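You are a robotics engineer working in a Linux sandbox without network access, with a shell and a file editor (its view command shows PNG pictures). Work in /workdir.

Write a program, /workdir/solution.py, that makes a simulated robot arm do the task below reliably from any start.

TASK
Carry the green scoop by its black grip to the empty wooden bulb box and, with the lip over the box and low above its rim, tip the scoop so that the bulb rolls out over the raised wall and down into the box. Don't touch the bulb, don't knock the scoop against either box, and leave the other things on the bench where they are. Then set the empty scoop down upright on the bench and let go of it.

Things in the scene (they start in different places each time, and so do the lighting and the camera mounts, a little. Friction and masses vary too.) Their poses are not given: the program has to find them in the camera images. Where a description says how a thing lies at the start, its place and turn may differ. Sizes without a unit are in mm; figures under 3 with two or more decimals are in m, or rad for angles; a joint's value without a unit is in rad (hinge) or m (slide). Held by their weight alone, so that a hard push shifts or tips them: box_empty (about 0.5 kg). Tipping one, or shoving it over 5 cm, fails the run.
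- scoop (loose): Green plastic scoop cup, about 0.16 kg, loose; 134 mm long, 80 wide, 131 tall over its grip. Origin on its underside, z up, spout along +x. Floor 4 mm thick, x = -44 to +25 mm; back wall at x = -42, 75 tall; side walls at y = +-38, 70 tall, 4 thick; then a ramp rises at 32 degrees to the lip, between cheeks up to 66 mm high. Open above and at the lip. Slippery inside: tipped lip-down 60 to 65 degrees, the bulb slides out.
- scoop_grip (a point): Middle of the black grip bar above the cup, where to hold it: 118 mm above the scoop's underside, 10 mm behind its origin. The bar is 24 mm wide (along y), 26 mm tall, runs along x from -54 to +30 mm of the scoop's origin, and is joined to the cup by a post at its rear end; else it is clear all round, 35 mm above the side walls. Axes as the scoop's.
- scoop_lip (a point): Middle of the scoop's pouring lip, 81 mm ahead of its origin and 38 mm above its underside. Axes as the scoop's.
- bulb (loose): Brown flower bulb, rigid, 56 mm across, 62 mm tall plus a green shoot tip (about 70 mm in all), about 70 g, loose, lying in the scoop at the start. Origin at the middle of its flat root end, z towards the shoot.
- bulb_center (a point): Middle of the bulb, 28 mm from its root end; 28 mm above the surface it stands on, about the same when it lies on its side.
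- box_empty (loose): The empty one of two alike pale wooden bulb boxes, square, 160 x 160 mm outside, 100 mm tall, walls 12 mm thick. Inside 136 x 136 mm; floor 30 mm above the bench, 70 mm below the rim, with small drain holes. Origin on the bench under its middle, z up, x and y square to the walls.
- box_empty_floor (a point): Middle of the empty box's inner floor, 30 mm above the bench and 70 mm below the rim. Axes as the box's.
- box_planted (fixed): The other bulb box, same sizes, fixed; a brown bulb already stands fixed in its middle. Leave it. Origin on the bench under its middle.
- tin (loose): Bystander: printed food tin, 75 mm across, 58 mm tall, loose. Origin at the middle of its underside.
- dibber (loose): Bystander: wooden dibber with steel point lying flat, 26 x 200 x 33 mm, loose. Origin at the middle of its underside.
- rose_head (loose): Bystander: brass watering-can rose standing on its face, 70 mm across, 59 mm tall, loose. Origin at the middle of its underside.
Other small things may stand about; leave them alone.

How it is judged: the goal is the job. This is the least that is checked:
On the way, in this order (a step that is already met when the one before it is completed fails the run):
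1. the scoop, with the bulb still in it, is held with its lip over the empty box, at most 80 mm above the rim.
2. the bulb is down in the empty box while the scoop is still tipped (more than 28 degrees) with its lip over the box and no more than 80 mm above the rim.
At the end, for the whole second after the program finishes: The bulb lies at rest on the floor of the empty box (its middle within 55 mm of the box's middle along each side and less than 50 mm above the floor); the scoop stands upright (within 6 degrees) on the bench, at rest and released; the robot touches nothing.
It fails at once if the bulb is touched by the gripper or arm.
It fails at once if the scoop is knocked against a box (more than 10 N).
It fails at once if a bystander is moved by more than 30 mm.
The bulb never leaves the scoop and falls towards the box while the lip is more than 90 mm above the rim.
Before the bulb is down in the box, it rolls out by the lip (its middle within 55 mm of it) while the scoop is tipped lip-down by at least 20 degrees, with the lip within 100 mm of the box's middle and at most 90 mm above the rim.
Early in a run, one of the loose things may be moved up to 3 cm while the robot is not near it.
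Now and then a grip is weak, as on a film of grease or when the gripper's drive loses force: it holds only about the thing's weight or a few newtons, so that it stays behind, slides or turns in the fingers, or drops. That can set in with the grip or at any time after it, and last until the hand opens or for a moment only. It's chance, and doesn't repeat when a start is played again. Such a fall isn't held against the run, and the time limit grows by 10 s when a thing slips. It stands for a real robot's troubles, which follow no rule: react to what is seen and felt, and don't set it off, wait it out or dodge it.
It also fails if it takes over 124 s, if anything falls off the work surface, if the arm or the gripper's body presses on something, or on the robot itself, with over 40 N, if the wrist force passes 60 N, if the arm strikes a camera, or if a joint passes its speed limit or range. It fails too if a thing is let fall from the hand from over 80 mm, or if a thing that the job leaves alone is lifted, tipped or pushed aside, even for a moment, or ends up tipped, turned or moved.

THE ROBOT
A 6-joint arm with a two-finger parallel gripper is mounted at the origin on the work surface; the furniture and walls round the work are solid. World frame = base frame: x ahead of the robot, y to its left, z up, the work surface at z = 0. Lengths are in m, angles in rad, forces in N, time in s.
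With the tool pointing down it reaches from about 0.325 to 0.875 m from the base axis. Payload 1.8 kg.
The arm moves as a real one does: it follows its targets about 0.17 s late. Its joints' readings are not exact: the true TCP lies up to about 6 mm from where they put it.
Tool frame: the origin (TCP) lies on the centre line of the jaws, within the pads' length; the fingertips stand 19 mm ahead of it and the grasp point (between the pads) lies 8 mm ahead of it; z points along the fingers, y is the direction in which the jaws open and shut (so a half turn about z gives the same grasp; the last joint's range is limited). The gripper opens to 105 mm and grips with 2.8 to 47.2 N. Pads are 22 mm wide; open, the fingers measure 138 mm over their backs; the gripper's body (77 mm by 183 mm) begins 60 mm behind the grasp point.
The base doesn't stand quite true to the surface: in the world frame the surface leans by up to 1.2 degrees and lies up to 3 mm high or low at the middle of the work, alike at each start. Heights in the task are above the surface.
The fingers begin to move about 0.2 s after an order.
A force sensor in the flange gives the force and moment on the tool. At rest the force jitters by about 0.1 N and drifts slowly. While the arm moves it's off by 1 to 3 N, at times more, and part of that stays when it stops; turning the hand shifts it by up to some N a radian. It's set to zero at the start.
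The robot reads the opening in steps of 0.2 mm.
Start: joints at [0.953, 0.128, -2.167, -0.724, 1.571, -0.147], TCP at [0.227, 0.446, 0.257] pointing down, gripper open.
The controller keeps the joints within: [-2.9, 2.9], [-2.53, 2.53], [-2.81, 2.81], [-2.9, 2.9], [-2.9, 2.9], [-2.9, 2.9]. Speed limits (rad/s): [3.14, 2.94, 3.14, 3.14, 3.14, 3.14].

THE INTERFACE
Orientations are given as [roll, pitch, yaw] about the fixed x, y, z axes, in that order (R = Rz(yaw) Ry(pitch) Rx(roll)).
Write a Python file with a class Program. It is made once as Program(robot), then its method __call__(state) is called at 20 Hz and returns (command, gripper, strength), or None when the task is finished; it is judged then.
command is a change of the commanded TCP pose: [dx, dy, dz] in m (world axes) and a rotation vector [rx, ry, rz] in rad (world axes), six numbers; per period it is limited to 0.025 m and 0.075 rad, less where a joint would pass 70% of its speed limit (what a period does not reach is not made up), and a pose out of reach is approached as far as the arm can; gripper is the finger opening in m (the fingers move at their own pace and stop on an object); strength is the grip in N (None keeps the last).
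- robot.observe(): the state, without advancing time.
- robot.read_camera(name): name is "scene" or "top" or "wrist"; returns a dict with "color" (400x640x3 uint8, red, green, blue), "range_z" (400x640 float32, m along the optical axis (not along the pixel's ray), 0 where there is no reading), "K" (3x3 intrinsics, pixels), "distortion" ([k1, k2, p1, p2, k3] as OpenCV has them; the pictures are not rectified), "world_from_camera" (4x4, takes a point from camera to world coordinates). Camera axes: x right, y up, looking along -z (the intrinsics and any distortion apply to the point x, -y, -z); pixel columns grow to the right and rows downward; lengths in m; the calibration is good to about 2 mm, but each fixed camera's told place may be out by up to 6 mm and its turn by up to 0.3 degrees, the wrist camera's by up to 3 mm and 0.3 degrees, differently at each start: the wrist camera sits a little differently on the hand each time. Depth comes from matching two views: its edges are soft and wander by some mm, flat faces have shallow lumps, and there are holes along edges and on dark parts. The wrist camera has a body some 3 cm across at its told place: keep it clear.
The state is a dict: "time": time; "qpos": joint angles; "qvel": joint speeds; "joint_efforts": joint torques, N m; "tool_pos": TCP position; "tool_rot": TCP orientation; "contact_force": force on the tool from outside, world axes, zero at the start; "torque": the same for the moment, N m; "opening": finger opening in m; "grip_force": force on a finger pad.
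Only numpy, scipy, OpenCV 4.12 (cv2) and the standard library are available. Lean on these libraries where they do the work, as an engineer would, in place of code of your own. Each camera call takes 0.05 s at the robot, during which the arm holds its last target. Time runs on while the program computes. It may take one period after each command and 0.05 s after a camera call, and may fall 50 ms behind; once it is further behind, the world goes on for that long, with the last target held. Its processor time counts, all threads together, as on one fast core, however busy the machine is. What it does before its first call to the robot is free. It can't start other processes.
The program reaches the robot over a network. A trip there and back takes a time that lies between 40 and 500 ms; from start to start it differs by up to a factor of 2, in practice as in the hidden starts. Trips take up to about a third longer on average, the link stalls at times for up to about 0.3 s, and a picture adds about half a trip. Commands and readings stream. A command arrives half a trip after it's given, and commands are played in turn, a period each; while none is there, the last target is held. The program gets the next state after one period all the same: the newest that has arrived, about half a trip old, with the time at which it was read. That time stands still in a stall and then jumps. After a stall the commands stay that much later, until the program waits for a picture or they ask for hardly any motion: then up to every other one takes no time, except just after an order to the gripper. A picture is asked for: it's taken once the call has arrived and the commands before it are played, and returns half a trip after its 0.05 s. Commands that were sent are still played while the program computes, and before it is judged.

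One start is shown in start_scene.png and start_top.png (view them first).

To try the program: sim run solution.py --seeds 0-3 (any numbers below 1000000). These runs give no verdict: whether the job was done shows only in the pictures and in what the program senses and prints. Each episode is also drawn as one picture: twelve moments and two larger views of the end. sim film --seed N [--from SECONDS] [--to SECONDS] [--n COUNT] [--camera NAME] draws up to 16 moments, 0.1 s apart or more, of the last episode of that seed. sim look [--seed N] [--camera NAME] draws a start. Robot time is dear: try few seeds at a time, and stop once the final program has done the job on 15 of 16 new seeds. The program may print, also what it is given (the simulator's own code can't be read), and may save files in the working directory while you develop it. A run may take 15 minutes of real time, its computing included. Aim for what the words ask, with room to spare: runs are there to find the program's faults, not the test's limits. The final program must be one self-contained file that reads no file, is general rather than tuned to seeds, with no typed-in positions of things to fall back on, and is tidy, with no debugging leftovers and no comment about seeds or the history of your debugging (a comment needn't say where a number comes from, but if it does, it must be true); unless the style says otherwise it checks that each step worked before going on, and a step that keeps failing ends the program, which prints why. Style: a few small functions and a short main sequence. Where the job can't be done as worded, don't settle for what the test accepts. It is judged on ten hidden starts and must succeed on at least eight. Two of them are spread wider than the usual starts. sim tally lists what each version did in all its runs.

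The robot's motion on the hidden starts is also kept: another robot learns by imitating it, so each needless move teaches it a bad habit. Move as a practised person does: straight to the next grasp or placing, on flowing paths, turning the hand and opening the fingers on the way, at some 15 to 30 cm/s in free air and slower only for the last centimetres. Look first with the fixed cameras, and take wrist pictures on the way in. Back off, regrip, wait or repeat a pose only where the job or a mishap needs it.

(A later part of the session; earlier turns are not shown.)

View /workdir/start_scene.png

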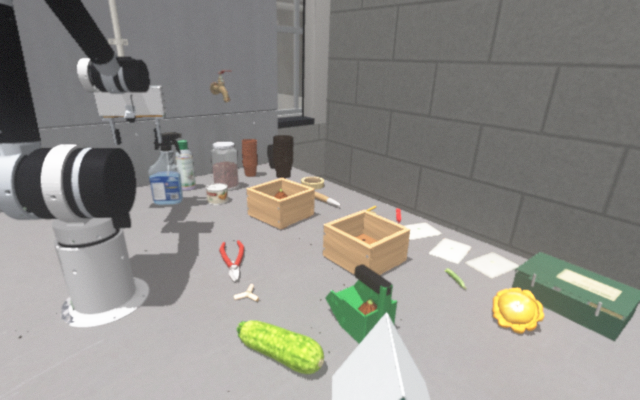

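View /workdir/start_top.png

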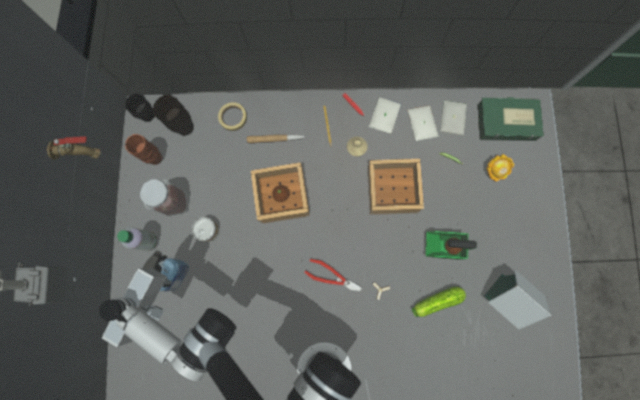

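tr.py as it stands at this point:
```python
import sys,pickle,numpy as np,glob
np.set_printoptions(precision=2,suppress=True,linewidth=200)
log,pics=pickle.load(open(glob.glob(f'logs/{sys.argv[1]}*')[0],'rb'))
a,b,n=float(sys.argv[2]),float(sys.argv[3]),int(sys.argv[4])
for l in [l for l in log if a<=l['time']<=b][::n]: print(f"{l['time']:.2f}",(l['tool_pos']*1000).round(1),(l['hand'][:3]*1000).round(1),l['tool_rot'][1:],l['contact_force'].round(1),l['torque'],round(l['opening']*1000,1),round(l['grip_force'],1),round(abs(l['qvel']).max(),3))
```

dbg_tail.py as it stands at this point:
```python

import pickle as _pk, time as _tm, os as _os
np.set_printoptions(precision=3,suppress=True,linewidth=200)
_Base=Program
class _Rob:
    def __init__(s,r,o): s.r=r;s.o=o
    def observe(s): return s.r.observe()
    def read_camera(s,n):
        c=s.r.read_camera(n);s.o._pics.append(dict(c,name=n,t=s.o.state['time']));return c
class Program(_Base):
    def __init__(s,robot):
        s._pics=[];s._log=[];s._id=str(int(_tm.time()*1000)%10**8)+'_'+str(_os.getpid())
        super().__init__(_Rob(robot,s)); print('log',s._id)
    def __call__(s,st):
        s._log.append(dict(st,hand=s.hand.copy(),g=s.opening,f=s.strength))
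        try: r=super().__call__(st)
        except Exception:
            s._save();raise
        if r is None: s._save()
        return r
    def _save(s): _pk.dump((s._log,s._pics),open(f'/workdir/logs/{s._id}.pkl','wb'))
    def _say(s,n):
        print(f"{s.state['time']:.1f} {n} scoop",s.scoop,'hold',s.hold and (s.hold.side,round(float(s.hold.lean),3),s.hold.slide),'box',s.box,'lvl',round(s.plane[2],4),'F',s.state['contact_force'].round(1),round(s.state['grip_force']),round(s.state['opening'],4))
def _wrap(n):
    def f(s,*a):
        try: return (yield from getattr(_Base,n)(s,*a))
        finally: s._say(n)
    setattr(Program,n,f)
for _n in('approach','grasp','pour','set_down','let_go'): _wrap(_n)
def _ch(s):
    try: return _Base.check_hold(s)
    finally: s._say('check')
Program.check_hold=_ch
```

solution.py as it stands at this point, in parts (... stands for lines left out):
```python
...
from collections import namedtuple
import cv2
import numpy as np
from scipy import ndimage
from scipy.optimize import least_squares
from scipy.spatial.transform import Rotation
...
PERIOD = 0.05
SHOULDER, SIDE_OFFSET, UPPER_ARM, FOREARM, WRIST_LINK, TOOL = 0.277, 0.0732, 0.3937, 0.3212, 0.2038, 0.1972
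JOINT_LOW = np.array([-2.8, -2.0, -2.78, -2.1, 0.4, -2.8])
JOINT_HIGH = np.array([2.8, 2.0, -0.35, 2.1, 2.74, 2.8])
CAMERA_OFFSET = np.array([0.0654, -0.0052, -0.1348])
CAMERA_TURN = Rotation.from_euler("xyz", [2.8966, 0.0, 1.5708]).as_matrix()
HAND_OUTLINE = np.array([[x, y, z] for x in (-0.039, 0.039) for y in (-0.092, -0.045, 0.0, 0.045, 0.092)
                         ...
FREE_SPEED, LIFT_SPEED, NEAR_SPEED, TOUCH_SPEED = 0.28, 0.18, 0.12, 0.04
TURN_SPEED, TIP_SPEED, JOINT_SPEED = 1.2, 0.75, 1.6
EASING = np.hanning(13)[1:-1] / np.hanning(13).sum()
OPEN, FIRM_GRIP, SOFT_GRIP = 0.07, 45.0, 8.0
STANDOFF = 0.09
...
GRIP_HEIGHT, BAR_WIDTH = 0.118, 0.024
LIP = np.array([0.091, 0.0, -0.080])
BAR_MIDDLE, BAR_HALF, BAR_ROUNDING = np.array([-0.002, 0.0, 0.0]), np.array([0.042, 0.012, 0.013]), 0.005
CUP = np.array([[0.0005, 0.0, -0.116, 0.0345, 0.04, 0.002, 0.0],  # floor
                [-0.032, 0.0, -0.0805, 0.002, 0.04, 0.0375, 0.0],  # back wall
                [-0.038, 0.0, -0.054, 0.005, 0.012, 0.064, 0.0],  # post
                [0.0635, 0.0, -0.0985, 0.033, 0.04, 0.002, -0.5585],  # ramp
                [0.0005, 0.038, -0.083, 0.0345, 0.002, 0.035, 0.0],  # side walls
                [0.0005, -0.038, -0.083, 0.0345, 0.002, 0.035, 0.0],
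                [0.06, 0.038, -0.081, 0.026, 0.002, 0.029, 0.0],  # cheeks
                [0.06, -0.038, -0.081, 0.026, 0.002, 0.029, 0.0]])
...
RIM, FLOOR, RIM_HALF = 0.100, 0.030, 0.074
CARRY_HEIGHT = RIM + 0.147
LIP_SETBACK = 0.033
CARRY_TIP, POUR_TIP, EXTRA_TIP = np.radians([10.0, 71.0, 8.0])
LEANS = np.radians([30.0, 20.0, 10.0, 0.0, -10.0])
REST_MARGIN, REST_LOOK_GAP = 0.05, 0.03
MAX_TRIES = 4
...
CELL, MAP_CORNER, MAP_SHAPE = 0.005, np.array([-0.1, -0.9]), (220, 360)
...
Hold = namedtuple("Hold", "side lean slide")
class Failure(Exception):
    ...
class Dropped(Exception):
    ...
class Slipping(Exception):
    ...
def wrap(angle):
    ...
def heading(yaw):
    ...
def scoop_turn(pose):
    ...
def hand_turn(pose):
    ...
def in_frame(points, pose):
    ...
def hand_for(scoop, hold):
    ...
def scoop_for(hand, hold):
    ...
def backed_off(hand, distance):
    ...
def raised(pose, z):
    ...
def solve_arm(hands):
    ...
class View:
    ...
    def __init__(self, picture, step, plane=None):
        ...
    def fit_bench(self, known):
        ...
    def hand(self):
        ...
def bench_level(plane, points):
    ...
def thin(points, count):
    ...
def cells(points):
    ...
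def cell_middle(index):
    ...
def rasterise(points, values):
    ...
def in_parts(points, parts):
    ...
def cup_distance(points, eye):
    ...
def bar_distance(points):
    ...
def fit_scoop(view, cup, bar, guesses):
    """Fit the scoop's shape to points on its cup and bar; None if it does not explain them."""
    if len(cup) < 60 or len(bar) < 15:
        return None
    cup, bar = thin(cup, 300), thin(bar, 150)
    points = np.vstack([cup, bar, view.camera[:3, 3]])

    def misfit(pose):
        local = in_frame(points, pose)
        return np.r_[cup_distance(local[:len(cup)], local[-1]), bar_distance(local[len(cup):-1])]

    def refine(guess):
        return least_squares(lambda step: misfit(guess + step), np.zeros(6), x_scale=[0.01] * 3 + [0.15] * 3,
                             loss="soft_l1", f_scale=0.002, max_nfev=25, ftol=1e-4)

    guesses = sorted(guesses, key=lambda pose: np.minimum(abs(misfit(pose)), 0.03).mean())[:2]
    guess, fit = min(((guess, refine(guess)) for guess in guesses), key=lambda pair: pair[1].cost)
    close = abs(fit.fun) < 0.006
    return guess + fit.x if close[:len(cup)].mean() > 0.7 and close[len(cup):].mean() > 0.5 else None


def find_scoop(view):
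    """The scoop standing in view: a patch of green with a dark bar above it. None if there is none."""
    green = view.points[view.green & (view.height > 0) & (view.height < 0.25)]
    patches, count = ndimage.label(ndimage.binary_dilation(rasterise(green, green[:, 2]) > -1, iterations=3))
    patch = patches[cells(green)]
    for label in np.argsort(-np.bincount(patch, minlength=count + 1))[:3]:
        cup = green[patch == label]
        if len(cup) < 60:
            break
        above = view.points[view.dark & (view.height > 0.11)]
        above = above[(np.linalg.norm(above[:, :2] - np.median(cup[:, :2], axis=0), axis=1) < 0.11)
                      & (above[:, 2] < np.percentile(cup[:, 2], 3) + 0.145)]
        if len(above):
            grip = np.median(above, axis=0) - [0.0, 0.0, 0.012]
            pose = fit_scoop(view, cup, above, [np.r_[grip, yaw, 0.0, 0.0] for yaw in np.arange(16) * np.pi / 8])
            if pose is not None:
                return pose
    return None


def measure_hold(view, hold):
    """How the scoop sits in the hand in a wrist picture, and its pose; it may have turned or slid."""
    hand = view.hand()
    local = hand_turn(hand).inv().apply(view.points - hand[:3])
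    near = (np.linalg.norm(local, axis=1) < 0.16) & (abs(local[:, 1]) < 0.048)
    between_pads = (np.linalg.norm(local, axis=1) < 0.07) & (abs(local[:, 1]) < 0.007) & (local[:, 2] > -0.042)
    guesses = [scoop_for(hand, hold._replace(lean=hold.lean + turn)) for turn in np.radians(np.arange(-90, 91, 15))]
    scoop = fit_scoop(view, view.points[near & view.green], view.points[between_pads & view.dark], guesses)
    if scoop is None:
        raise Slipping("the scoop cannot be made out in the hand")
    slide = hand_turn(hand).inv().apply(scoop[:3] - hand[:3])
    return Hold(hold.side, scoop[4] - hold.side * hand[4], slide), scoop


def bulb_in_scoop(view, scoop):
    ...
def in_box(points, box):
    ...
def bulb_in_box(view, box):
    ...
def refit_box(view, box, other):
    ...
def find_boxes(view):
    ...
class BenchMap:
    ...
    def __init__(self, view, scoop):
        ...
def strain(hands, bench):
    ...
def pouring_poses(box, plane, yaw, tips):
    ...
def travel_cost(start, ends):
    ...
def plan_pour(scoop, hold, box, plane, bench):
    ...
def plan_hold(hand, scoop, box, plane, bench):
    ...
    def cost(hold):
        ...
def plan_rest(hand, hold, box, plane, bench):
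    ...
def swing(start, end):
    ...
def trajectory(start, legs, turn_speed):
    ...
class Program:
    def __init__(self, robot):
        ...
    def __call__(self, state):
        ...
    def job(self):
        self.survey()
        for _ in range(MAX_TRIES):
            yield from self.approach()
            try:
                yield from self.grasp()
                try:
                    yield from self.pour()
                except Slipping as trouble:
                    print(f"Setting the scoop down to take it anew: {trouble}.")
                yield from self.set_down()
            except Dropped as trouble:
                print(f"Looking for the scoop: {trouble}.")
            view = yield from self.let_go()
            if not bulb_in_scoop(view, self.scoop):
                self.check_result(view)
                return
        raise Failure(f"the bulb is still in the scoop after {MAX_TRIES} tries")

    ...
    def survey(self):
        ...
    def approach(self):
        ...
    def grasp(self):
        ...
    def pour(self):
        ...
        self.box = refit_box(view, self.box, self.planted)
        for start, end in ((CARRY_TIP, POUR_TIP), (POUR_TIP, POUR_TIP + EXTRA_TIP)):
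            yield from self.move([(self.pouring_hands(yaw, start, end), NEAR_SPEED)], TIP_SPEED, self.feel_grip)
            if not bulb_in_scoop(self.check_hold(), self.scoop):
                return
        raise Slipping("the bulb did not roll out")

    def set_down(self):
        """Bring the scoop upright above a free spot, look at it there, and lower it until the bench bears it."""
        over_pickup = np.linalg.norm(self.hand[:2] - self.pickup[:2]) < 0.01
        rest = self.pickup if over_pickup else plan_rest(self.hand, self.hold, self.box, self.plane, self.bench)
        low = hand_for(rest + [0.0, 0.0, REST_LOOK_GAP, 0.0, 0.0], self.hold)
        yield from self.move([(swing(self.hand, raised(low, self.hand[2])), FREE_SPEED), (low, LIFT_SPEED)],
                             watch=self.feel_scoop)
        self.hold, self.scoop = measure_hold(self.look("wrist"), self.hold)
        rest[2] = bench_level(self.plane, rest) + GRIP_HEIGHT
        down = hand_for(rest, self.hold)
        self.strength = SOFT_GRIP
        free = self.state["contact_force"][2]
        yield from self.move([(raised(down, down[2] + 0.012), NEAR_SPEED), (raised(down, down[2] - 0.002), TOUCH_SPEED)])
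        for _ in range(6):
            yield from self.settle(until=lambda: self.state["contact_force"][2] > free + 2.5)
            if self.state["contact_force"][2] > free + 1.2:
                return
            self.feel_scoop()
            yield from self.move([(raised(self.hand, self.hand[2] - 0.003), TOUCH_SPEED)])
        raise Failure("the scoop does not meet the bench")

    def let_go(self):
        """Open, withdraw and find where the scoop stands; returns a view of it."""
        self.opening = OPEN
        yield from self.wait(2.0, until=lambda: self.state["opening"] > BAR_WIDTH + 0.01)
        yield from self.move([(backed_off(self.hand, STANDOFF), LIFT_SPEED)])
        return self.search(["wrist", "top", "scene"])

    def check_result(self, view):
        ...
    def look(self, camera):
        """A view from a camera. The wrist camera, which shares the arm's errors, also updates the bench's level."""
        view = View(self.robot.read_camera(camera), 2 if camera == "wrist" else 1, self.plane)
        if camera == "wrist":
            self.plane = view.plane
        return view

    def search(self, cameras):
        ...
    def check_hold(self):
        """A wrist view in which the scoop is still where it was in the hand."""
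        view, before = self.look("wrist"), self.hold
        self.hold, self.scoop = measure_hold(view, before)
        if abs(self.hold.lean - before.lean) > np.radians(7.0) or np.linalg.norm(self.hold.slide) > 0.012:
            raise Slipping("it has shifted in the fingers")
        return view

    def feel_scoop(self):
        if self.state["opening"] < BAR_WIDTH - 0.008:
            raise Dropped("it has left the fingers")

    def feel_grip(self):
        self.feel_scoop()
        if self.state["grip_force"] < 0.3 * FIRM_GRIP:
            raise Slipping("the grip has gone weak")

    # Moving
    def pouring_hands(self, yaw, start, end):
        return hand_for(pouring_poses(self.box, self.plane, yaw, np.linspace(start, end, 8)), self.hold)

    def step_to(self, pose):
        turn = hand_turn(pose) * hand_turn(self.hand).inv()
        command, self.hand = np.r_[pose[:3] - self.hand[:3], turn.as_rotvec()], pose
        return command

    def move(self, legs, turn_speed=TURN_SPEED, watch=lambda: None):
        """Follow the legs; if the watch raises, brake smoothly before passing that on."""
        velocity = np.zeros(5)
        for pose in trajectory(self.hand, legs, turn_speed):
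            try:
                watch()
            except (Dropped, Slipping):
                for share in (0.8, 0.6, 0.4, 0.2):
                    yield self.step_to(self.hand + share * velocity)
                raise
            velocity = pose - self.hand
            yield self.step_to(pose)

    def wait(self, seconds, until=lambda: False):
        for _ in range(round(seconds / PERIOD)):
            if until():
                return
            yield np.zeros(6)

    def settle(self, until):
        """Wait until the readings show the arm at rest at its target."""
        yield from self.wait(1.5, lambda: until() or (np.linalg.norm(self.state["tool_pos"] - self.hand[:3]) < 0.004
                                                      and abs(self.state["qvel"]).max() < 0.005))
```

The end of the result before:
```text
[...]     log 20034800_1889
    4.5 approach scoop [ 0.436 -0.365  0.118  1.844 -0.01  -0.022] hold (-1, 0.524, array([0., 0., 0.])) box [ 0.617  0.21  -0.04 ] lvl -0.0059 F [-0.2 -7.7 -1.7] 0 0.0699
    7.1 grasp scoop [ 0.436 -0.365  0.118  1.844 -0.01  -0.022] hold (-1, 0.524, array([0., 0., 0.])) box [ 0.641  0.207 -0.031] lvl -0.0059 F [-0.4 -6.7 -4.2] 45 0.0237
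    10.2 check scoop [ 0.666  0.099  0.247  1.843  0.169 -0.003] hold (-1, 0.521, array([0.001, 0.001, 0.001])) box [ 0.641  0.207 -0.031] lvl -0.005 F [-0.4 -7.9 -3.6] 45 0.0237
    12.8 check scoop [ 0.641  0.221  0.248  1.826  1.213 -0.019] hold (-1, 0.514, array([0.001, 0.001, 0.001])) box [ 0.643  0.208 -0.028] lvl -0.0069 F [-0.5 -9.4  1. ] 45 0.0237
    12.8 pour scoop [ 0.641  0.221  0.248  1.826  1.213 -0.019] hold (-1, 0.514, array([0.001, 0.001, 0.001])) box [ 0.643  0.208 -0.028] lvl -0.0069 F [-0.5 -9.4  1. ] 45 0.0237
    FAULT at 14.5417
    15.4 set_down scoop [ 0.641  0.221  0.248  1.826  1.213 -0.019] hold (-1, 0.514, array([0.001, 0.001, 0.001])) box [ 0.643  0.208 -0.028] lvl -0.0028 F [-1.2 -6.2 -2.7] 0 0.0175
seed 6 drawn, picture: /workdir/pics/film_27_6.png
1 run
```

```bash
cd /workdir; python3 -c "
import cv2,numpy as np
cv2.imwrite('m.png',np.vstack([np.hstack([cv2.resize(cv2.imread('pics/film_%s.png'%n)[450:],None,fx=.75,fy=.75) for n in r]) for r in (('24_2','25_3'),('26_7','27_6'))]))"; python3 tr.py 20003298 12.5 17.5 3;  python3 tr.py 20034800 14.5 17.5 2
```

View /workdir/m.png

```text
12.55 [514.4  19.2 246.6] [513.9  19.  244.8] [-0.72 -1.12] [-3.9 -2.3 -0.6] [ 0.55  0.33 -0.1 ] 23.7 45.0 0.009
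12.71 [514.3  19.2 246.1] [515.2  22.8 244.8] [-0.72 -1.12] [-3.8 -2.  -0.2] [ 0.56  0.31 -0.09] 23.7 45.0 0.005
12.86 [514.2  19.3 245.9] [520.2  38.3 244.8] [-0.72 -1.12] [-3.2 -2.3 -0.3] [ 0.57  0.31 -0.09] 23.7 45.0 0.004
13.00 [514.2  19.3 245.8] [528.6  64.  244.8] [-0.72 -1.12] [-3.2 -2.2 -0.2] [ 0.56  0.31 -0.1 ] 23.7 45.0 0.002
13.15 [513.2  20.8 242.3] [537.8  92.3 244.8] [-0.71 -1.11] [-3.8 -2.   1.3] [ 0.33  0.19 -0.09] 25.5 0.0 0.368
13.29 [513.7  28.4 236.7] [547.  120.6 244.8] [-0.65 -1.1 ] [-2.5 -3.4  0.6] [ 0.27  0.14 -0.06] 27.9 0.7 0.806
13.46 [521.5  50.8 237.1] [556.2 149.  244.8] [-0.52 -1.1 ] [-2.6 -4.   3.3] [-0.5   0.15 -0.1 ] 24.3 44.8 1.18
13.60 [529.9  78.2 239.2] [565.3 177.1 244.6] [-0.36 -1.1 ] [-3.9 -6.9  1.3] [-0.93  0.3  -0.35] 23.9 44.8 1.146
13.75 [537.8 108.4 238.7] [572.8 200.2 239.6] [-0.18 -1.1 ] [-2.7 -5.1 -2.2] [-0.14  0.17 -0.11] 23.9 44.7 1.112
13.90 [546.9 136.9 243.3] [576.4 211.  222.9] [-0.01 -1.11] [-3.4 -5.3 -2.2] [-0.43  0.05 -0.1 ] 23.9 44.7 1.126
14.06 [556.1 166.6 243.2] [576.9 212.5 197.4] [ 0.18 -1.11] [-2.5 -6.1 -2. ] [-0.7  -0.22  0.01] 23.9 44.7 1.133
14.20 [563.9 191.4 241.1] [576.9 212.5 171.1] [ 0.34 -1.11] [-5.2 -5.3 -0.6] [-0.64  0.6   0.24] 23.9 44.9 0.915
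14.35 [570.  208.8 231.5] [576.9 212.5 152. ] [ 0.45 -1.11] [ -2.8 -10.2   4.1] [-0.8   0.49  0.34] 23.9 44.9 0.427
14.51 [574.6 216.9 213.9] [576.9 212.5 145.1] [ 0.5  -1.11] [-2.8 -9.  20.5] [0.26 1.67 0.49] 23.9 45.6 0.469
15.22 [576.6 214.7 146.4] [576.9 212.5 144.5] [ 0.51 -1.11] [-3.1 -4.8 -2.2] [-0.52  0.07  0.18] 27.5 41.6 0.018
15.42 [577.2 213.2 146.4] [577.2 210.9 143.3] [ 0.51 -1.11] [-3.5 -4.7 -2.5] [-0.59  0.04  0.2 ] 27.5 41.6 0.006
15.56 [577.2 212.9 145.7] [578.6 204.6 138.7] [ 0.51 -1.12] [-3.5 -5.  -1.9] [-0.58  0.03  0.18] 27.5 41.6 0.009
15.72 [577.2 212.8 145.2] [580.8 194.4 131.2] [ 0.51 -1.12] [-3.3 -5.  -2.2] [-0.58 -0.04  0.1 ] 28.1 7.4 0.002
15.87 [578.  210.8 144.8] [582.9 184.5 123.3] [ 0.5  -1.12] [-3.8 -3.  -1.3] [-0.29  0.08  0.  ] 28.1 7.5 0.212
16.02 [580.5 202.8 142.5] [584.2 178.6 116.3] [ 0.43 -1.12] [-5.4 -2.8  0.9] [0.01 0.32 0.09] 27.1 7.6 0.593
16.17 [582.7 194.1 136.9] [584.5 177.3 110.2] [ 0.3  -1.12] [-5.4 -2.2  2. ] [0.03 0.27 0.03] 25.7 7.7 0.958
16.32 [585.  184.9 129.9] [584.5 177.2 106.1] [ 0.14 -1.12] [-4.4 -2.7  3.5] [0.2  0.42 0.07] 24.1 8.0 0.966
16.46 [587.1 178.8 123.9] [584.5 177.2 104.6] [ 0.02 -1.12] [-5.4 -0.1 10. ] [ 0.67  0.49 -0.15] 23.9 8.0 0.633
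16.62 [588.5 175.6 117.9] [584.5 177.2 104.5] [-0.05 -1.12] [-5.2  0.1 12.5] [ 0.71  0.47 -0.14] 24.1 8.0 0.215
16.76 [591.6 175.4 117.2] [584.5 177.2 104.5] [-0.07 -1.12] [-12.4  -1.9  38.9] [ 1.19  2.77 -0.14] 24.1 15.2 0.123
16.91 [593.3 175.5 117.2] [584.5 177.2 104.5] [-0.07 -1.12] [-14.8  -2.8  49.2] [ 1.23  3.39 -0.18] 24.1 18.5 0.053
17.07 [593.8 175.5 117.3] [584.5 177.2 104.5] [-0.07 -1.12] [-15.3  -2.8  50.4] [ 1.26  3.49 -0.2 ] 24.3 19.2 0.009
17.22 [593.9 175.5 117.3] [584.5 177.2 104.5] [-0.07 -1.12] [-15.2  -2.2  50.8] [ 1.23  3.49 -0.21] 24.3 19.2 0.001
17.37 [593.9 175.5 117.3] [584.5 177.2 104.5] [-0.07 -1.12] [-15.7  -2.   50.7] [ 1.24  3.54 -0.2 ] 24.3 19.2 0.005
14.54 [550.3 218.3 244.2] [447.2 200.  243.6] [-0.2  -1.29] [ 0.3 -8.4 -0.1] [-0.04  0.1   0.26] 23.7 45.0 1.182
14.64 [529.8 215.7 244.5] [435.1 198.6 236.2] [-0.08 -1.29] [ 0.4 -8.7 -1.8] [-0.14  0.05  0.26] 23.7 45.0 1.191
14.75 [507.4 212.8 244.6] [429.5 198.  223.1] [ 0.05 -1.29] [-0.5 -8.4 -1.8] [-0.25 -0.02  0.27] 23.7 45.0 1.189
14.83 [490.2 210.6 244.7] [428.1 197.9 206.3] [ 0.15 -1.29] [-0.1 -8.6 -2.1] [-0.34 -0.06  0.28] 23.7 45.0 1.177
14.94 [469.  207.8 244.9] [428.1 197.9 188.3] [ 0.27 -1.29] [-1.2 -7.6 -2.4] [-0.43 -0.05  0.28] 23.7 45.0 1.073
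15.04 [452.3 205.3 243.7] [428.1 197.9 171.1] [ 0.37 -1.29] [-1.3 -7.9 -1.4] [-0.51 -0.12  0.3 ] 23.7 45.0 0.843
15.14 [439.8 203.4 237.6] [428.1 197.9 157.1] [ 0.44 -1.29] [-0.1 -7.  -0.7] [-0.44 -0.09  0.28] 25.9 0.0 0.532
15.24 [433.9 202.5 229.6] [428.1 197.9 148.6] [ 0.48 -1.29] [-0.9 -6.7 -1. ] [-0.47 -0.1   0.27] 27.7 0.0 0.518
15.35 [431.5 202.3 214. ] [428.1 197.9 145.4] [ 0.5  -1.28] [-1.  -7.2 -0.9] [-0.48 -0.11  0.26] 27.9 0.0 0.678
15.44 [430.6 202.4 197.1] [428.1 197.9 144.9] [ 0.5  -1.29] [-1.2 -6.2 -2.7] [-0.48 -0.13  0.25] 17.5 0.0 0.718
```

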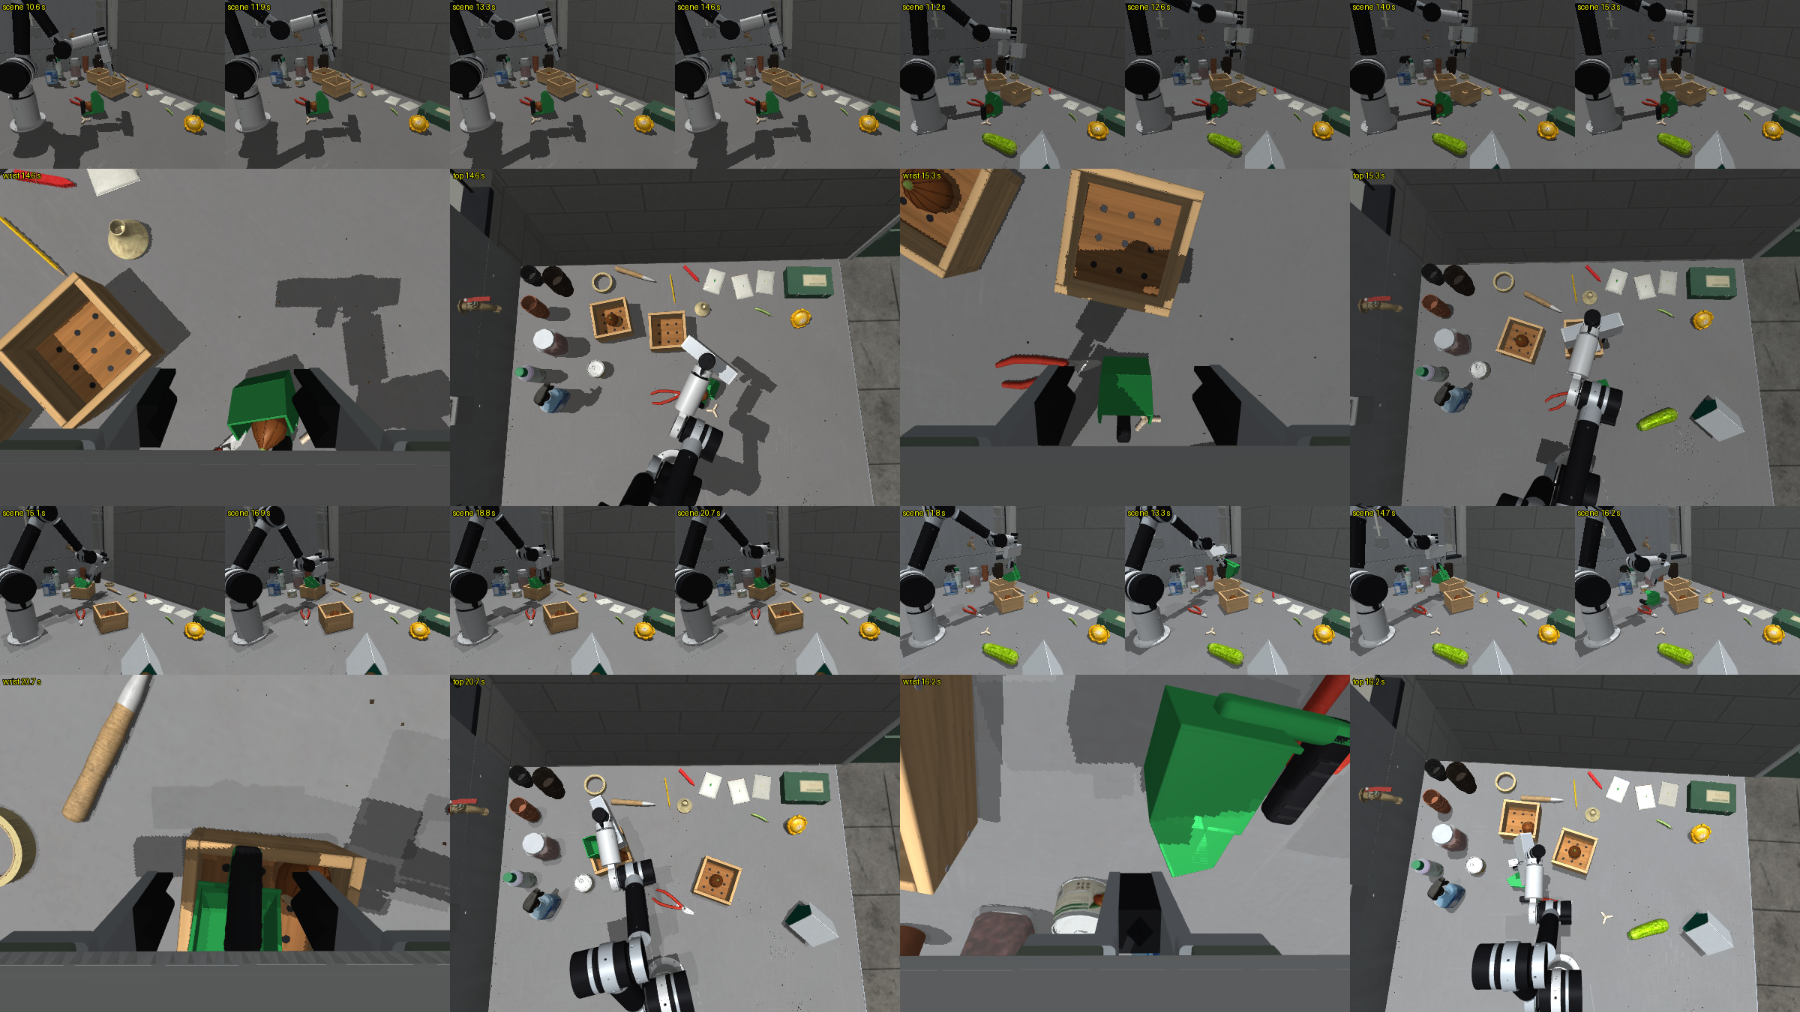

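```bash
cd /workdir; python3 - <<'E'
s=open('solution.py').read()
a=s.index("    def set_down(self)");b=s.index("    def let_go")
s=s[:a]+'''    def bring_back(self):
        """Bring the scoop upright to just above a free spot; returns the pose it is to stand in."""
        legs, start, rest = [], self.hand, self.pickup
        if np.linalg.norm(self.hand[:2] - self.pickup[:2]) > 0.01:
            sag = bench_level(self.plane, self.hand) + CARRY_HEIGHT - scoop_for(self.hand, self.hold)[2]
            start = raised(self.hand, self.hand[2] + (sag > 0.008) * sag)
            legs, rest = [(start, LIFT_SPEED)], plan_rest(start, self.hold, self.box, self.plane, self.bench)
        low = hand_for(raised(rest, rest[2] + REST_LOOK_GAP), self.hold)
        legs += [(swing(start, raised(low, start[2])), FREE_SPEED), (low, LIFT_SPEED)]
        yield from self.move(legs, watch=self.feel_scoop)
        return rest

    def set_down(self, rest):
        """Look how the scoop hangs, then lower it until the bench bears it, in a grip soft enough to yield."""
        self.hold = measure_hold(self.look("wrist"), self.hold) or self.hold
        self.feel_scoop()
        down = hand_for(raised(rest, bench_level(self.plane, rest) + GRIP_HEIGHT), self.hold)
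        legs = [(raised(down, down[2] + 0.012), NEAR_SPEED), (raised(down, down[2] - 0.002), TOUCH_SPEED)]
        self.strength, hanging = SOFT_GRIP, self.state["contact_force"][2]

        def support():
            return self.state["contact_force"][2] - hanging

        for _ in range(6):
            yield from self.move(legs, watch=lambda: support() > 6.0)
            yield from self.wait(1.5, until=lambda: support() > 2.5 or self.at_rest())
            self.feel_scoop()
            if support() > 1.2:
                return
            legs = [(raised(self.hand, self.hand[2] - 0.003), TOUCH_SPEED)]
        raise Failure("the scoop does not meet the bench")

'''+s[b:]
s=s.replace("                yield from self.set_down()\n","                rest = yield from self.bring_back()\n                yield from self.set_down(rest)\n")
s=s.replace('''"""How the scoop sits in the hand in a wrist picture, and its pose; it may have turned or slid."""''','''"""How the scoop sits in the hand in a wrist picture, for it may have turned or slid. None if it is not seen."""''')
s=s.replace('''        raise Slipping("the scoop cannot be made out in the hand")
''','''        return None
''').replace("scoop[4] - hold.side * hand[4], slide), scoop","scoop[4] - hold.side * hand[4], slide)")
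s=s.replace('''        self.hold, self.scoop = measure_hold(view, before)
''','''        self.feel_scoop()
        hold = measure_hold(view, before)
        if hold is None:
            raise Slipping("it cannot be made out in the fingers")
        self.hold, self.scoop = hold, scoop_for(view.hand(), hold)
''').replace("abs(self.hold.lean - before.lean) > np.radians(7.0) or np.linalg.norm(self.hold.slide) > 0.012","abs(hold.lean - before.lean) > np.radians(7.0) or np.linalg.norm(hold.slide) > 0.012")
s=s.replace('''        if camera == "wrist":
            self.plane''','''        self.state = self.robot.observe()
        if camera == "wrist":
            self.plane''')
s=s.replace('''watch=lambda: None):
        """Follow the legs; if the watch raises, brake smoothly before passing that on."""''','''watch=lambda: False):
        """Follow the legs, or until the watch returns true. If it raises, brake smoothly before passing that on."""''').replace('''                watch()
''','''                if watch():
                    return
''')
a=s.index("\n    def settle")
s=s[:a]
s=s.replace('''    def feel_scoop(self):''','''    def at_rest(self):
        return np.linalg.norm(self.state["tool_pos"] - self.hand[:3]) < 0.004 and abs(self.state["qvel"]).max() < 0.005

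    def feel_scoop(self):''')
open('solution.py','w').write(s)
E
sed -i "s/'pour','set_down'/'pour','bring_back','set_down'/" dbg_tail.py
python3 tr.py 19891129 6.6 9 1; python3 tr.py 19792002 26 28 2
cat solution.py dbg_tail.py > dbg.py; sim run dbg.py --seeds 9-16 > o1.txt; grep -E "^seed.*(ran|stop)|peaks|log |Done|Stopped|Setting|Looking|Error|set_down" o1.txt | cut -c1-170
```

```text
6.98 [ 362.4 -451.9  116.4] [ 362.1 -452.   114.6] [-0.36 -0.71] [-3.1 -0.5  0.1] [ 0.14  0.15 -0.01] 56.7 0.0 0.004
7.03 [ 362.5 -451.9  116.4] [ 362.1 -452.   114.6] [-0.36 -0.71] [-3.3 -0.4 -0.1] [ 0.14  0.15 -0.02] 47.8 0.0 0.002
7.08 [ 362.5 -451.9  116.4] [ 362.1 -452.   114.6] [-0.36 -0.71] [-3.4 -0.3  0.2] [ 0.15  0.16 -0.03] 38.4 0.0 0.003
7.13 [ 362.5 -451.8  116.4] [ 362.1 -452.   114.6] [-0.36 -0.71] [-3.4 -0.7  0. ] [ 0.14  0.15 -0.01] 28.9 0.0 0.003
7.18 [ 362.5 -451.9  116.3] [ 362.1 -452.   114.6] [-0.36 -0.71] [-4.8 -0.4  3.8] [ 0.12  0.07 -0.04] 23.7 45.0 0.01
7.23 [ 362.6 -451.9  116.3] [ 362.1 -452.   114.7] [-0.36 -0.71] [-4.2 -0.2  3.5] [ 0.24  0.06 -0.01] 23.7 45.0 0.014
7.28 [ 362.6 -452.   116.3] [ 362.1 -452.   115.1] [-0.36 -0.71] [-4.1  0.4  5.1] [0.28 0.01 0.02] 23.7 45.0 0.009
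7.33 [ 362.6 -452.1  116.3] [ 362.1 -452.   116.4] [-0.36 -0.71] [-4.3  0.8  5. ] [ 0.25 -0.02  0.01] 23.7 45.0 0.002
7.38 [ 362.6 -452.   116.2] [ 362.1 -452.   118.7] [-0.36 -0.71] [-3.2 -0.4  1.3] [ 0.21 -0.01  0.  ] 23.9 19.0 0.003
7.43 [ 362.6 -452.   116. ] [ 362.1 -452.   122.5] [-0.36 -0.71] [-3.4 -0.7  0.9] [ 0.18  0.06 -0.02] 23.9 8.9 0.006
7.48 [ 362.6 -452.   115.9] [ 362.1 -452.   125.5] [-0.36 -0.71] [-3.5 -0.5  0.5] [ 0.16  0.08 -0.04] 23.9 8.1 0.003
7.53 [ 362.6 -451.9  115.8] [ 362.1 -452.   127.7] [-0.36 -0.71] [-3.4 -1.   0.9] [ 0.13  0.1  -0.02] 23.9 8.1 0.005
7.58 [ 362.6 -452.   115.8] [ 362.1 -452.   129.2] [-0.36 -0.71] [-3.4 -0.5  0.7] [ 0.14  0.11 -0.04] 23.9 8.0 0.004
7.63 [ 362.6 -451.9  115.8] [ 362.1 -452.   130. ] [-0.36 -0.71] [-3.7 -0.8  0.4] [ 0.14  0.11 -0.03] 23.9 8.0 0.004
7.67 [ 362.6 -451.9  115.8] [ 362.1 -452.   130.1] [-0.36 -0.71] [-3.6 -1.   0.7] [ 0.14  0.1  -0.03] 23.9 8.0 0.004
7.73 [ 362.6 -451.9  115.8] [ 362.1 -452.   130.6] [-0.36 -0.71] [-3.5 -0.8  0.7] [ 0.14  0.11 -0.02] 23.9 8.0 0.005
7.78 [ 362.5 -451.9  115.7] [ 362.1 -452.   131.8] [-0.36 -0.71] [-4.  -1.1  0.8] [ 0.1   0.1  -0.05] 23.9 8.0 0.068
7.83 [ 362.3 -451.6  115.6] [ 362.1 -452.   134.1] [-0.35 -0.71] [-3.2 -1.4 -1.1] [ 0.18  0.13 -0.05] 23.9 8.0 0.18
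7.88 [ 362.3 -451.5  116.8] [ 362.1 -452.   137.9] [-0.35 -0.71] [-3.6 -1.2 -1.5] [ 0.22  0.18 -0.03] 23.9 8.0 0.178
7.93 [ 362.7 -452.1  120.8] [ 362.1 -452.   143.1] [-0.35 -0.71] [-3.3 -0.6 -1. ] [ 0.32  0.07 -0.  ] 23.9 8.0 0.212
7.98 [ 363.1 -452.9  125.2] [ 362.1 -452.   149.8] [-0.36 -0.71] [-2.8 -0.  -0.4] [0.32 0.03 0.02] 23.9 8.0 0.202
8.03 [ 363.5 -453.6  129.1] [ 362.1 -452.   157.6] [-0.36 -0.71] [-2.9  0.1 -0.1] [0.3  0.04 0.02] 23.9 8.0 0.158
8.08 [ 363.7 -454.   131.8] [ 362.1 -452.   166.1] [-0.36 -0.71] [-3.1  0.3  0.2] [0.27 0.06 0.01] 23.9 8.0 0.098
8.13 [ 363.8 -454.2  133.2] [ 362.1 -452.   175. ] [-0.36 -0.71] [-2.6 -0.6 -0.1] [0.24 0.05 0.  ] 23.9 8.0 0.058
8.18 [ 363.5 -453.7  133.5] [ 362.1 -452.   184. ] [-0.36 -0.71] [-2.8 -1.7 -0.1] [ 0.06  0.06 -0.03] 23.9 8.0 0.068
8.23 [ 363.1 -453.   133.4] [ 362.1 -452.   193. ] [-0.36 -0.71] [-3.1 -0.9 -0.5] [ 0.12  0.1  -0.03] 23.9 8.0 0.117
8.28 [ 362.7 -452.2  134. ] [ 362.1 -452.1  201.9] [-0.35 -0.71] [-3.2 -0.9 -1.2] [ 0.15  0.17 -0.05] 23.9 8.0 0.178
8.33 [ 362.4 -451.7  136. ] [ 362.3 -452.3  210.6] [-0.35 -0.71] [-3.3 -1.1 -1.6] [ 0.14  0.21 -0.05] 23.9 8.0 0.242
8.38 [ 362.3 -451.4  139.8] [ 362.6 -453.   218.6] [-0.35 -0.71] [-3.3 -1.  -1.2] [ 0.12  0.22 -0.04] 23.9 8.0 0.322
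8.43 [ 362.3 -451.4  145.5] [ 363.1 -454.   225.1] [-0.35 -0.71] [-2.9 -1.2 -1.6] [ 0.12  0.22 -0.04] 23.5 8.0 0.404
8.47 [ 362.4 -451.6  151.3] [ 363.9 -455.5  229.4] [-0.35 -0.71] [-1.9 -1.2 -0.2] [ 0.15  0.13 -0.  ] 15.5 0.0 0.453
8.53 [ 362.5 -451.8  160.5] [ 364.5 -456.6  232.8] [-0.35 -0.71] [-2.5 -0.2 -0. ] [ 0.14  0.15 -0.02] 4.6 0.0 0.494
8.58 [ 362.4 -451.7  168.5] [ 364.9 -457.5  235.4] [-0.35 -0.71] [-2.7 -1.  -1.3] [ 0.14  0.14 -0.02] 1.6 0.0 0.529
8.63 [ 362.2 -451.3  176.6] [ 365.2 -458.1  237.1] [-0.35 -0.71] [-2.6 -1.2 -0.6] [ 0.14  0.14 -0.02] 0.6 0.0 0.561
8.68 [ 361.9 -450.7  183.4] [ 365.4 -458.4  238. ] [-0.35 -0.71] [-2.6  0.  -0. ] [ 0.12  0.13 -0.02] 0.4 0.0 0.579
8.73 [ 361.2 -449.6  192.7] [ 365.4 -458.4  238. ] [-0.35 -0.71] [-1.9 -0.9 -1.4] [ 0.13  0.14 -0.02] 0.4 0.0 0.594
8.78 [ 360.9 -448.9  200.6] [ 365.4 -458.4  238. ] [-0.35 -0.71] [-3.3 -0.6 -0.6] [ 0.17  0.16 -0.  ] 0.4 0.0 0.593
8.83 [ 361.1 -449.2  209. ] [ 365.4 -458.4  238. ] [-0.35 -0.71] [-3.6 -1.   0.4] [ 0.13  0.15 -0.02] 0.4 0.0 0.545
8.88 [ 361.6 -450.2  216.9] [ 365.4 -458.4  238. ] [-0.35 -0.71] [-3.3 -0.5 -0. ] [ 0.15  0.13 -0.02] 0.4 0.0 0.48
8.93 [ 362.1 -451.1  222.4] [ 365.4 -458.4  238. ] [-0.35 -0.71] [-3.3 -0.3 -0. ] [ 0.13  0.12 -0.02] 0.4 0.0 0.417
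8.97 [ 362.6 -452.1  227.6] [ 365.4 -458.4  238. ] [-0.35 -0.71] [-2.8 -0.8  0.5] [ 0.12  0.13 -0.  ] 0.4 0.0 0.345
26.02 [ 593.8 -153.4  244.9] [ 591.7 -172.8  244.9] [-0.72  0.75] [-0.6  1.1 -4.6] [-0.5   0.62 -0.  ] 23.7 45.0 0.007
26.12 [ 593.7 -153.7  244.7] [ 590.4 -189.1  245.3] [-0.72  0.75] [-0.5  1.7 -3.1] [-0.4   0.52  0.03] 23.7 45.0 0.135
26.23 [ 590.6 -156.2  237.4] [ 588.9 -207.3  245.4] [-0.69  0.74] [-1.5  1.9 -4.4] [-0.31  0.52  0.06] 23.9 20.8 0.462
26.32 [ 589.  -165.   234.4] [ 587.5 -225.8  245.4] [-0.63  0.73] [-2.6  1.5 -5.4] [-0.4   0.61  0.06] 23.7 45.0 0.731
26.42 [ 588.  -178.9  235.5] [ 586.  -244.2  245.4] [-0.56  0.73] [-1.2  1.1 -3.9] [-0.35  0.5   0.02] 23.7 45.0 0.923
26.52 [ 586.3 -197.9  237.1] [ 584.5 -262.7  245.4] [-0.45  0.73] [-2.2  0.4 -3.5] [-0.35  0.43 -0.01] 23.7 45.0 1.068
26.62 [ 584.5 -217.9  237.8] [ 583.  -281.1  245.4] [-0.33  0.73] [-0.   1.1 -2.6] [-0.23  0.29 -0.  ] 23.7 45.0 1.133
26.73 [ 582.7 -236.2  240.8] [ 581.6 -299.6  245.3] [-0.21  0.73] [-0.6  1.2 -2. ] [-0.12  0.2  -0.01] 23.7 45.0 1.146
26.82 [ 581.4 -254.8  244.2] [ 580.2 -317.   244.3] [-0.1   0.74] [ 0.1  1.3 -2.4] [-0.05  0.11 -0.01] 23.7 45.0 1.151
26.93 [ 579.6 -273.2  244.2] [ 579.1 -330.8  239.8] [0.02 0.74] [-0.5  1.5 -0.7] [ 0.03  0.   -0.02] 23.7 45.0 1.146
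27.02 [ 577.7 -291.5  243.6] [ 578.4 -338.9  229.7] [0.14 0.74] [-0.5  1.6 -1.2] [ 0.12 -0.08 -0.03] 23.7 45.0 1.131
27.12 [ 576.2 -309.3  243. ] [ 578.2 -341.8  214.6] [0.26 0.74] [-0.5  2.8 -1.7] [ 0.18 -0.18  0.  ] 23.7 45.0 1.038
27.23 [ 575.1 -324.9  240.4] [ 578.2 -342.2  197. ] [0.36 0.74] [ 0.   2.  -0.5] [ 0.23 -0.24 -0.  ] 23.7 45.0 0.827
27.32 [ 574.5 -336.1  233.6] [ 578.2 -342.2  179.2] [0.43 0.74] [1.3 2.5 0. ] [ 0.26 -0.31  0.01] 23.7 45.0 0.532
27.43 [ 573.  -341.9  221.1] [ 578.2 -342.2  163.7] [0.48 0.74] [ 0.4  2.2 -0.9] [ 0.29 -0.33 -0.  ] 23.7 45.0 0.269
27.52 [ 574.7 -344.7  209.3] [ 578.2 -342.2  152.9] [0.49 0.74] [ 0.1  2.1 -0.2] [ 0.36 -0.36 -0.01] 23.7 45.0 0.372
27.62 [ 577.6 -346.2  194.1] [ 578.2 -342.2  147.7] [0.5  0.74] [ 0.6  1.2 -0.1] [ 0.35 -0.38  0.01] 23.7 45.0 0.382
27.73 [ 577.3 -346.1  177. ] [ 578.2 -342.2  146.4] [0.5  0.74] [ 0.3  1.6 -0.6] [ 0.37 -0.41  0.  ] 23.7 45.0 0.356
seed 9: ran (26.17 s, 0.28 s of it while the program computed)
  peaks (forces smoothed over 0.04 s; joint_speed as a share of its limit): {'wrist_N': 7.9, 'joint_speed': 0.51}
    log 20123520_1971
    Setting the scoop down to take it anew: the grip has gone weak.
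    8.0 set_down scoop [ 0.54  -0.281  0.117  5.752 -0.005  0.001] hold (1, 0.35, array([-0.011,  0.002,  0.028])) box [ 0.541 -0.089  1.477] lvl -0.006 F [-4.  -1.6  7.8
    Looking for the scoop: it has left the fingers.
    22.6 set_down scoop [ 0.544 -0.091  0.247 -0.466  1.215  0.   ] hold (1, 0.347, array([-0.001,  0.001,  0.002])) box [ 0.535 -0.091  1.463] lvl -0.0057 F [-6.4 -1.4  
    Done: the bulb is in the box and the scoop stands on the bench.
seed 10: ran (27.47 s, 0.35 s of it while the program computed)
  peaks (forces smoothed over 0.04 s; joint_speed as a share of its limit): {'wrist_N': 11.56, 'joint_speed': 0.48}
    log 20123446_1972
    Setting the scoop down to take it anew: the grip has gone weak.
    9.2 set_down scoop [ 0.465 -0.337  0.113  5.162  0.001  0.008] hold (1, 0.359, array([-0.01 , -0.002,  0.027])) box [0.487 0.039 1.422] lvl -0.0075 F [2.5 1.8 8.6] 8 
    23.4 set_down scoop [ 0.494  0.036  0.241 -1.114  1.215  0.   ] hold (1, 0.338, array([ 0.   , -0.002,  0.001])) box [0.489 0.043 1.437] lvl -0.0098 F [ 2.6 -0.2  3.7
    Done: the bulb is in the box and the scoop stands on the bench.
seed 11: ran (21.22 s, 0.33 s of it while the program computed)
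  peaks (forces smoothed over 0.04 s; joint_speed as a share of its limit): {'wrist_N': 6.41, 'joint_speed': 0.36}
    log 20123463_1973
    16.7 set_down scoop [0.447 0.069 0.245 1.407 1.21  0.   ] hold (1, 0.521, array([-0.002,  0.001,  0.001])) box [0.445 0.057 1.386] lvl -0.0061 F [-0.7 -1.7  1.5] 8 0.
    Done: the bulb is in the box and the scoop stands on the bench.
seed 12: ran (19.83 s, 0.28 s of it while the program computed)
  peaks (forces smoothed over 0.04 s; joint_speed as a share of its limit): {'wrist_N': 5.71, 'joint_speed': 0.36}
    log 20123569_1974
    15.9 set_down scoop [0.592 0.149 0.249 1.283 1.205 0.   ] hold (1, 0.526, array([-0.001, -0.   ,  0.001])) box [0.587 0.136 1.467] lvl -0.0071 F [-0.8 -0.   2.2] 8 0.
    Done: the bulb is in the box and the scoop stands on the bench.
seed 13: ran (20.91 s, 0.29 s of it while the program computed)
  peaks (forces smoothed over 0.04 s; joint_speed as a share of its limit): {'wrist_N': 5.65, 'joint_speed': 0.36}
    log 20146255_2017
    16.8 set_down scoop [0.507 0.093 0.246 1.577 1.223 0.   ] hold (-1, 0.523, array([0.003, 0.002, 0.002])) box [0.508 0.08  0.167] lvl -0.0079 F [ 4.8 -2.7  1.3] 8 0.02
    Done: the bulb is in the box and the scoop stands on the bench.
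seed 14: ran (20.17 s, 0.3 s of it while the program computed)
  peaks (forces smoothed over 0.04 s; joint_speed as a share of its limit): {'wrist_N': 6.1, 'joint_speed': 0.38}
    log 20149445_2025
    16.3 set_down scoop [ 0.465 -0.046  0.247  1.09   1.213  0.   ] hold (1, 0.53, array([-0.002,  0.   ,  0.001])) box [ 0.46  -0.057  0.148] lvl -0.0051 F [-0.6  0.7  0
    Done: the bulb is in the box and the scoop stands on the bench.
seed 15: ran (21.71 s, 0.25 s of it while the program computed)
  peaks (forces smoothed over 0.04 s; joint_speed as a share of its limit): {'wrist_N': 5.92, 'joint_speed': 0.38}
    log 20157626_2034
    17.9 set_down scoop [0.469 0.238 0.245 1.793 1.216 0.   ] hold (-1, 0.513, array([ 0.001, -0.003, -0.001])) box [0.472 0.226 1.405] lvl -0.0038 F [-1.1 -4.3  0.9] 8 0
    Done: the bulb is in the box and the scoop stands on the bench.
seed 16: ran (18.97 s, 0.23 s of it while the program computed)
  peaks (forces smoothed over 0.04 s; joint_speed as a share of its limit): {'wrist_N': 7.89, 'joint_speed': 0.45}
    log 20167300_2043
    15.5 set_down scoop [ 0.646 -0.255  0.246 -1.758  1.135  0.   ] hold (1, 0.092, array([-0.   , -0.   ,  0.004])) box [ 0.644 -0.251 -0.063] lvl -0.0062 F [-2.1  7.1  
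    Done: the bulb is in the box and the scoop stands on the bench.
```

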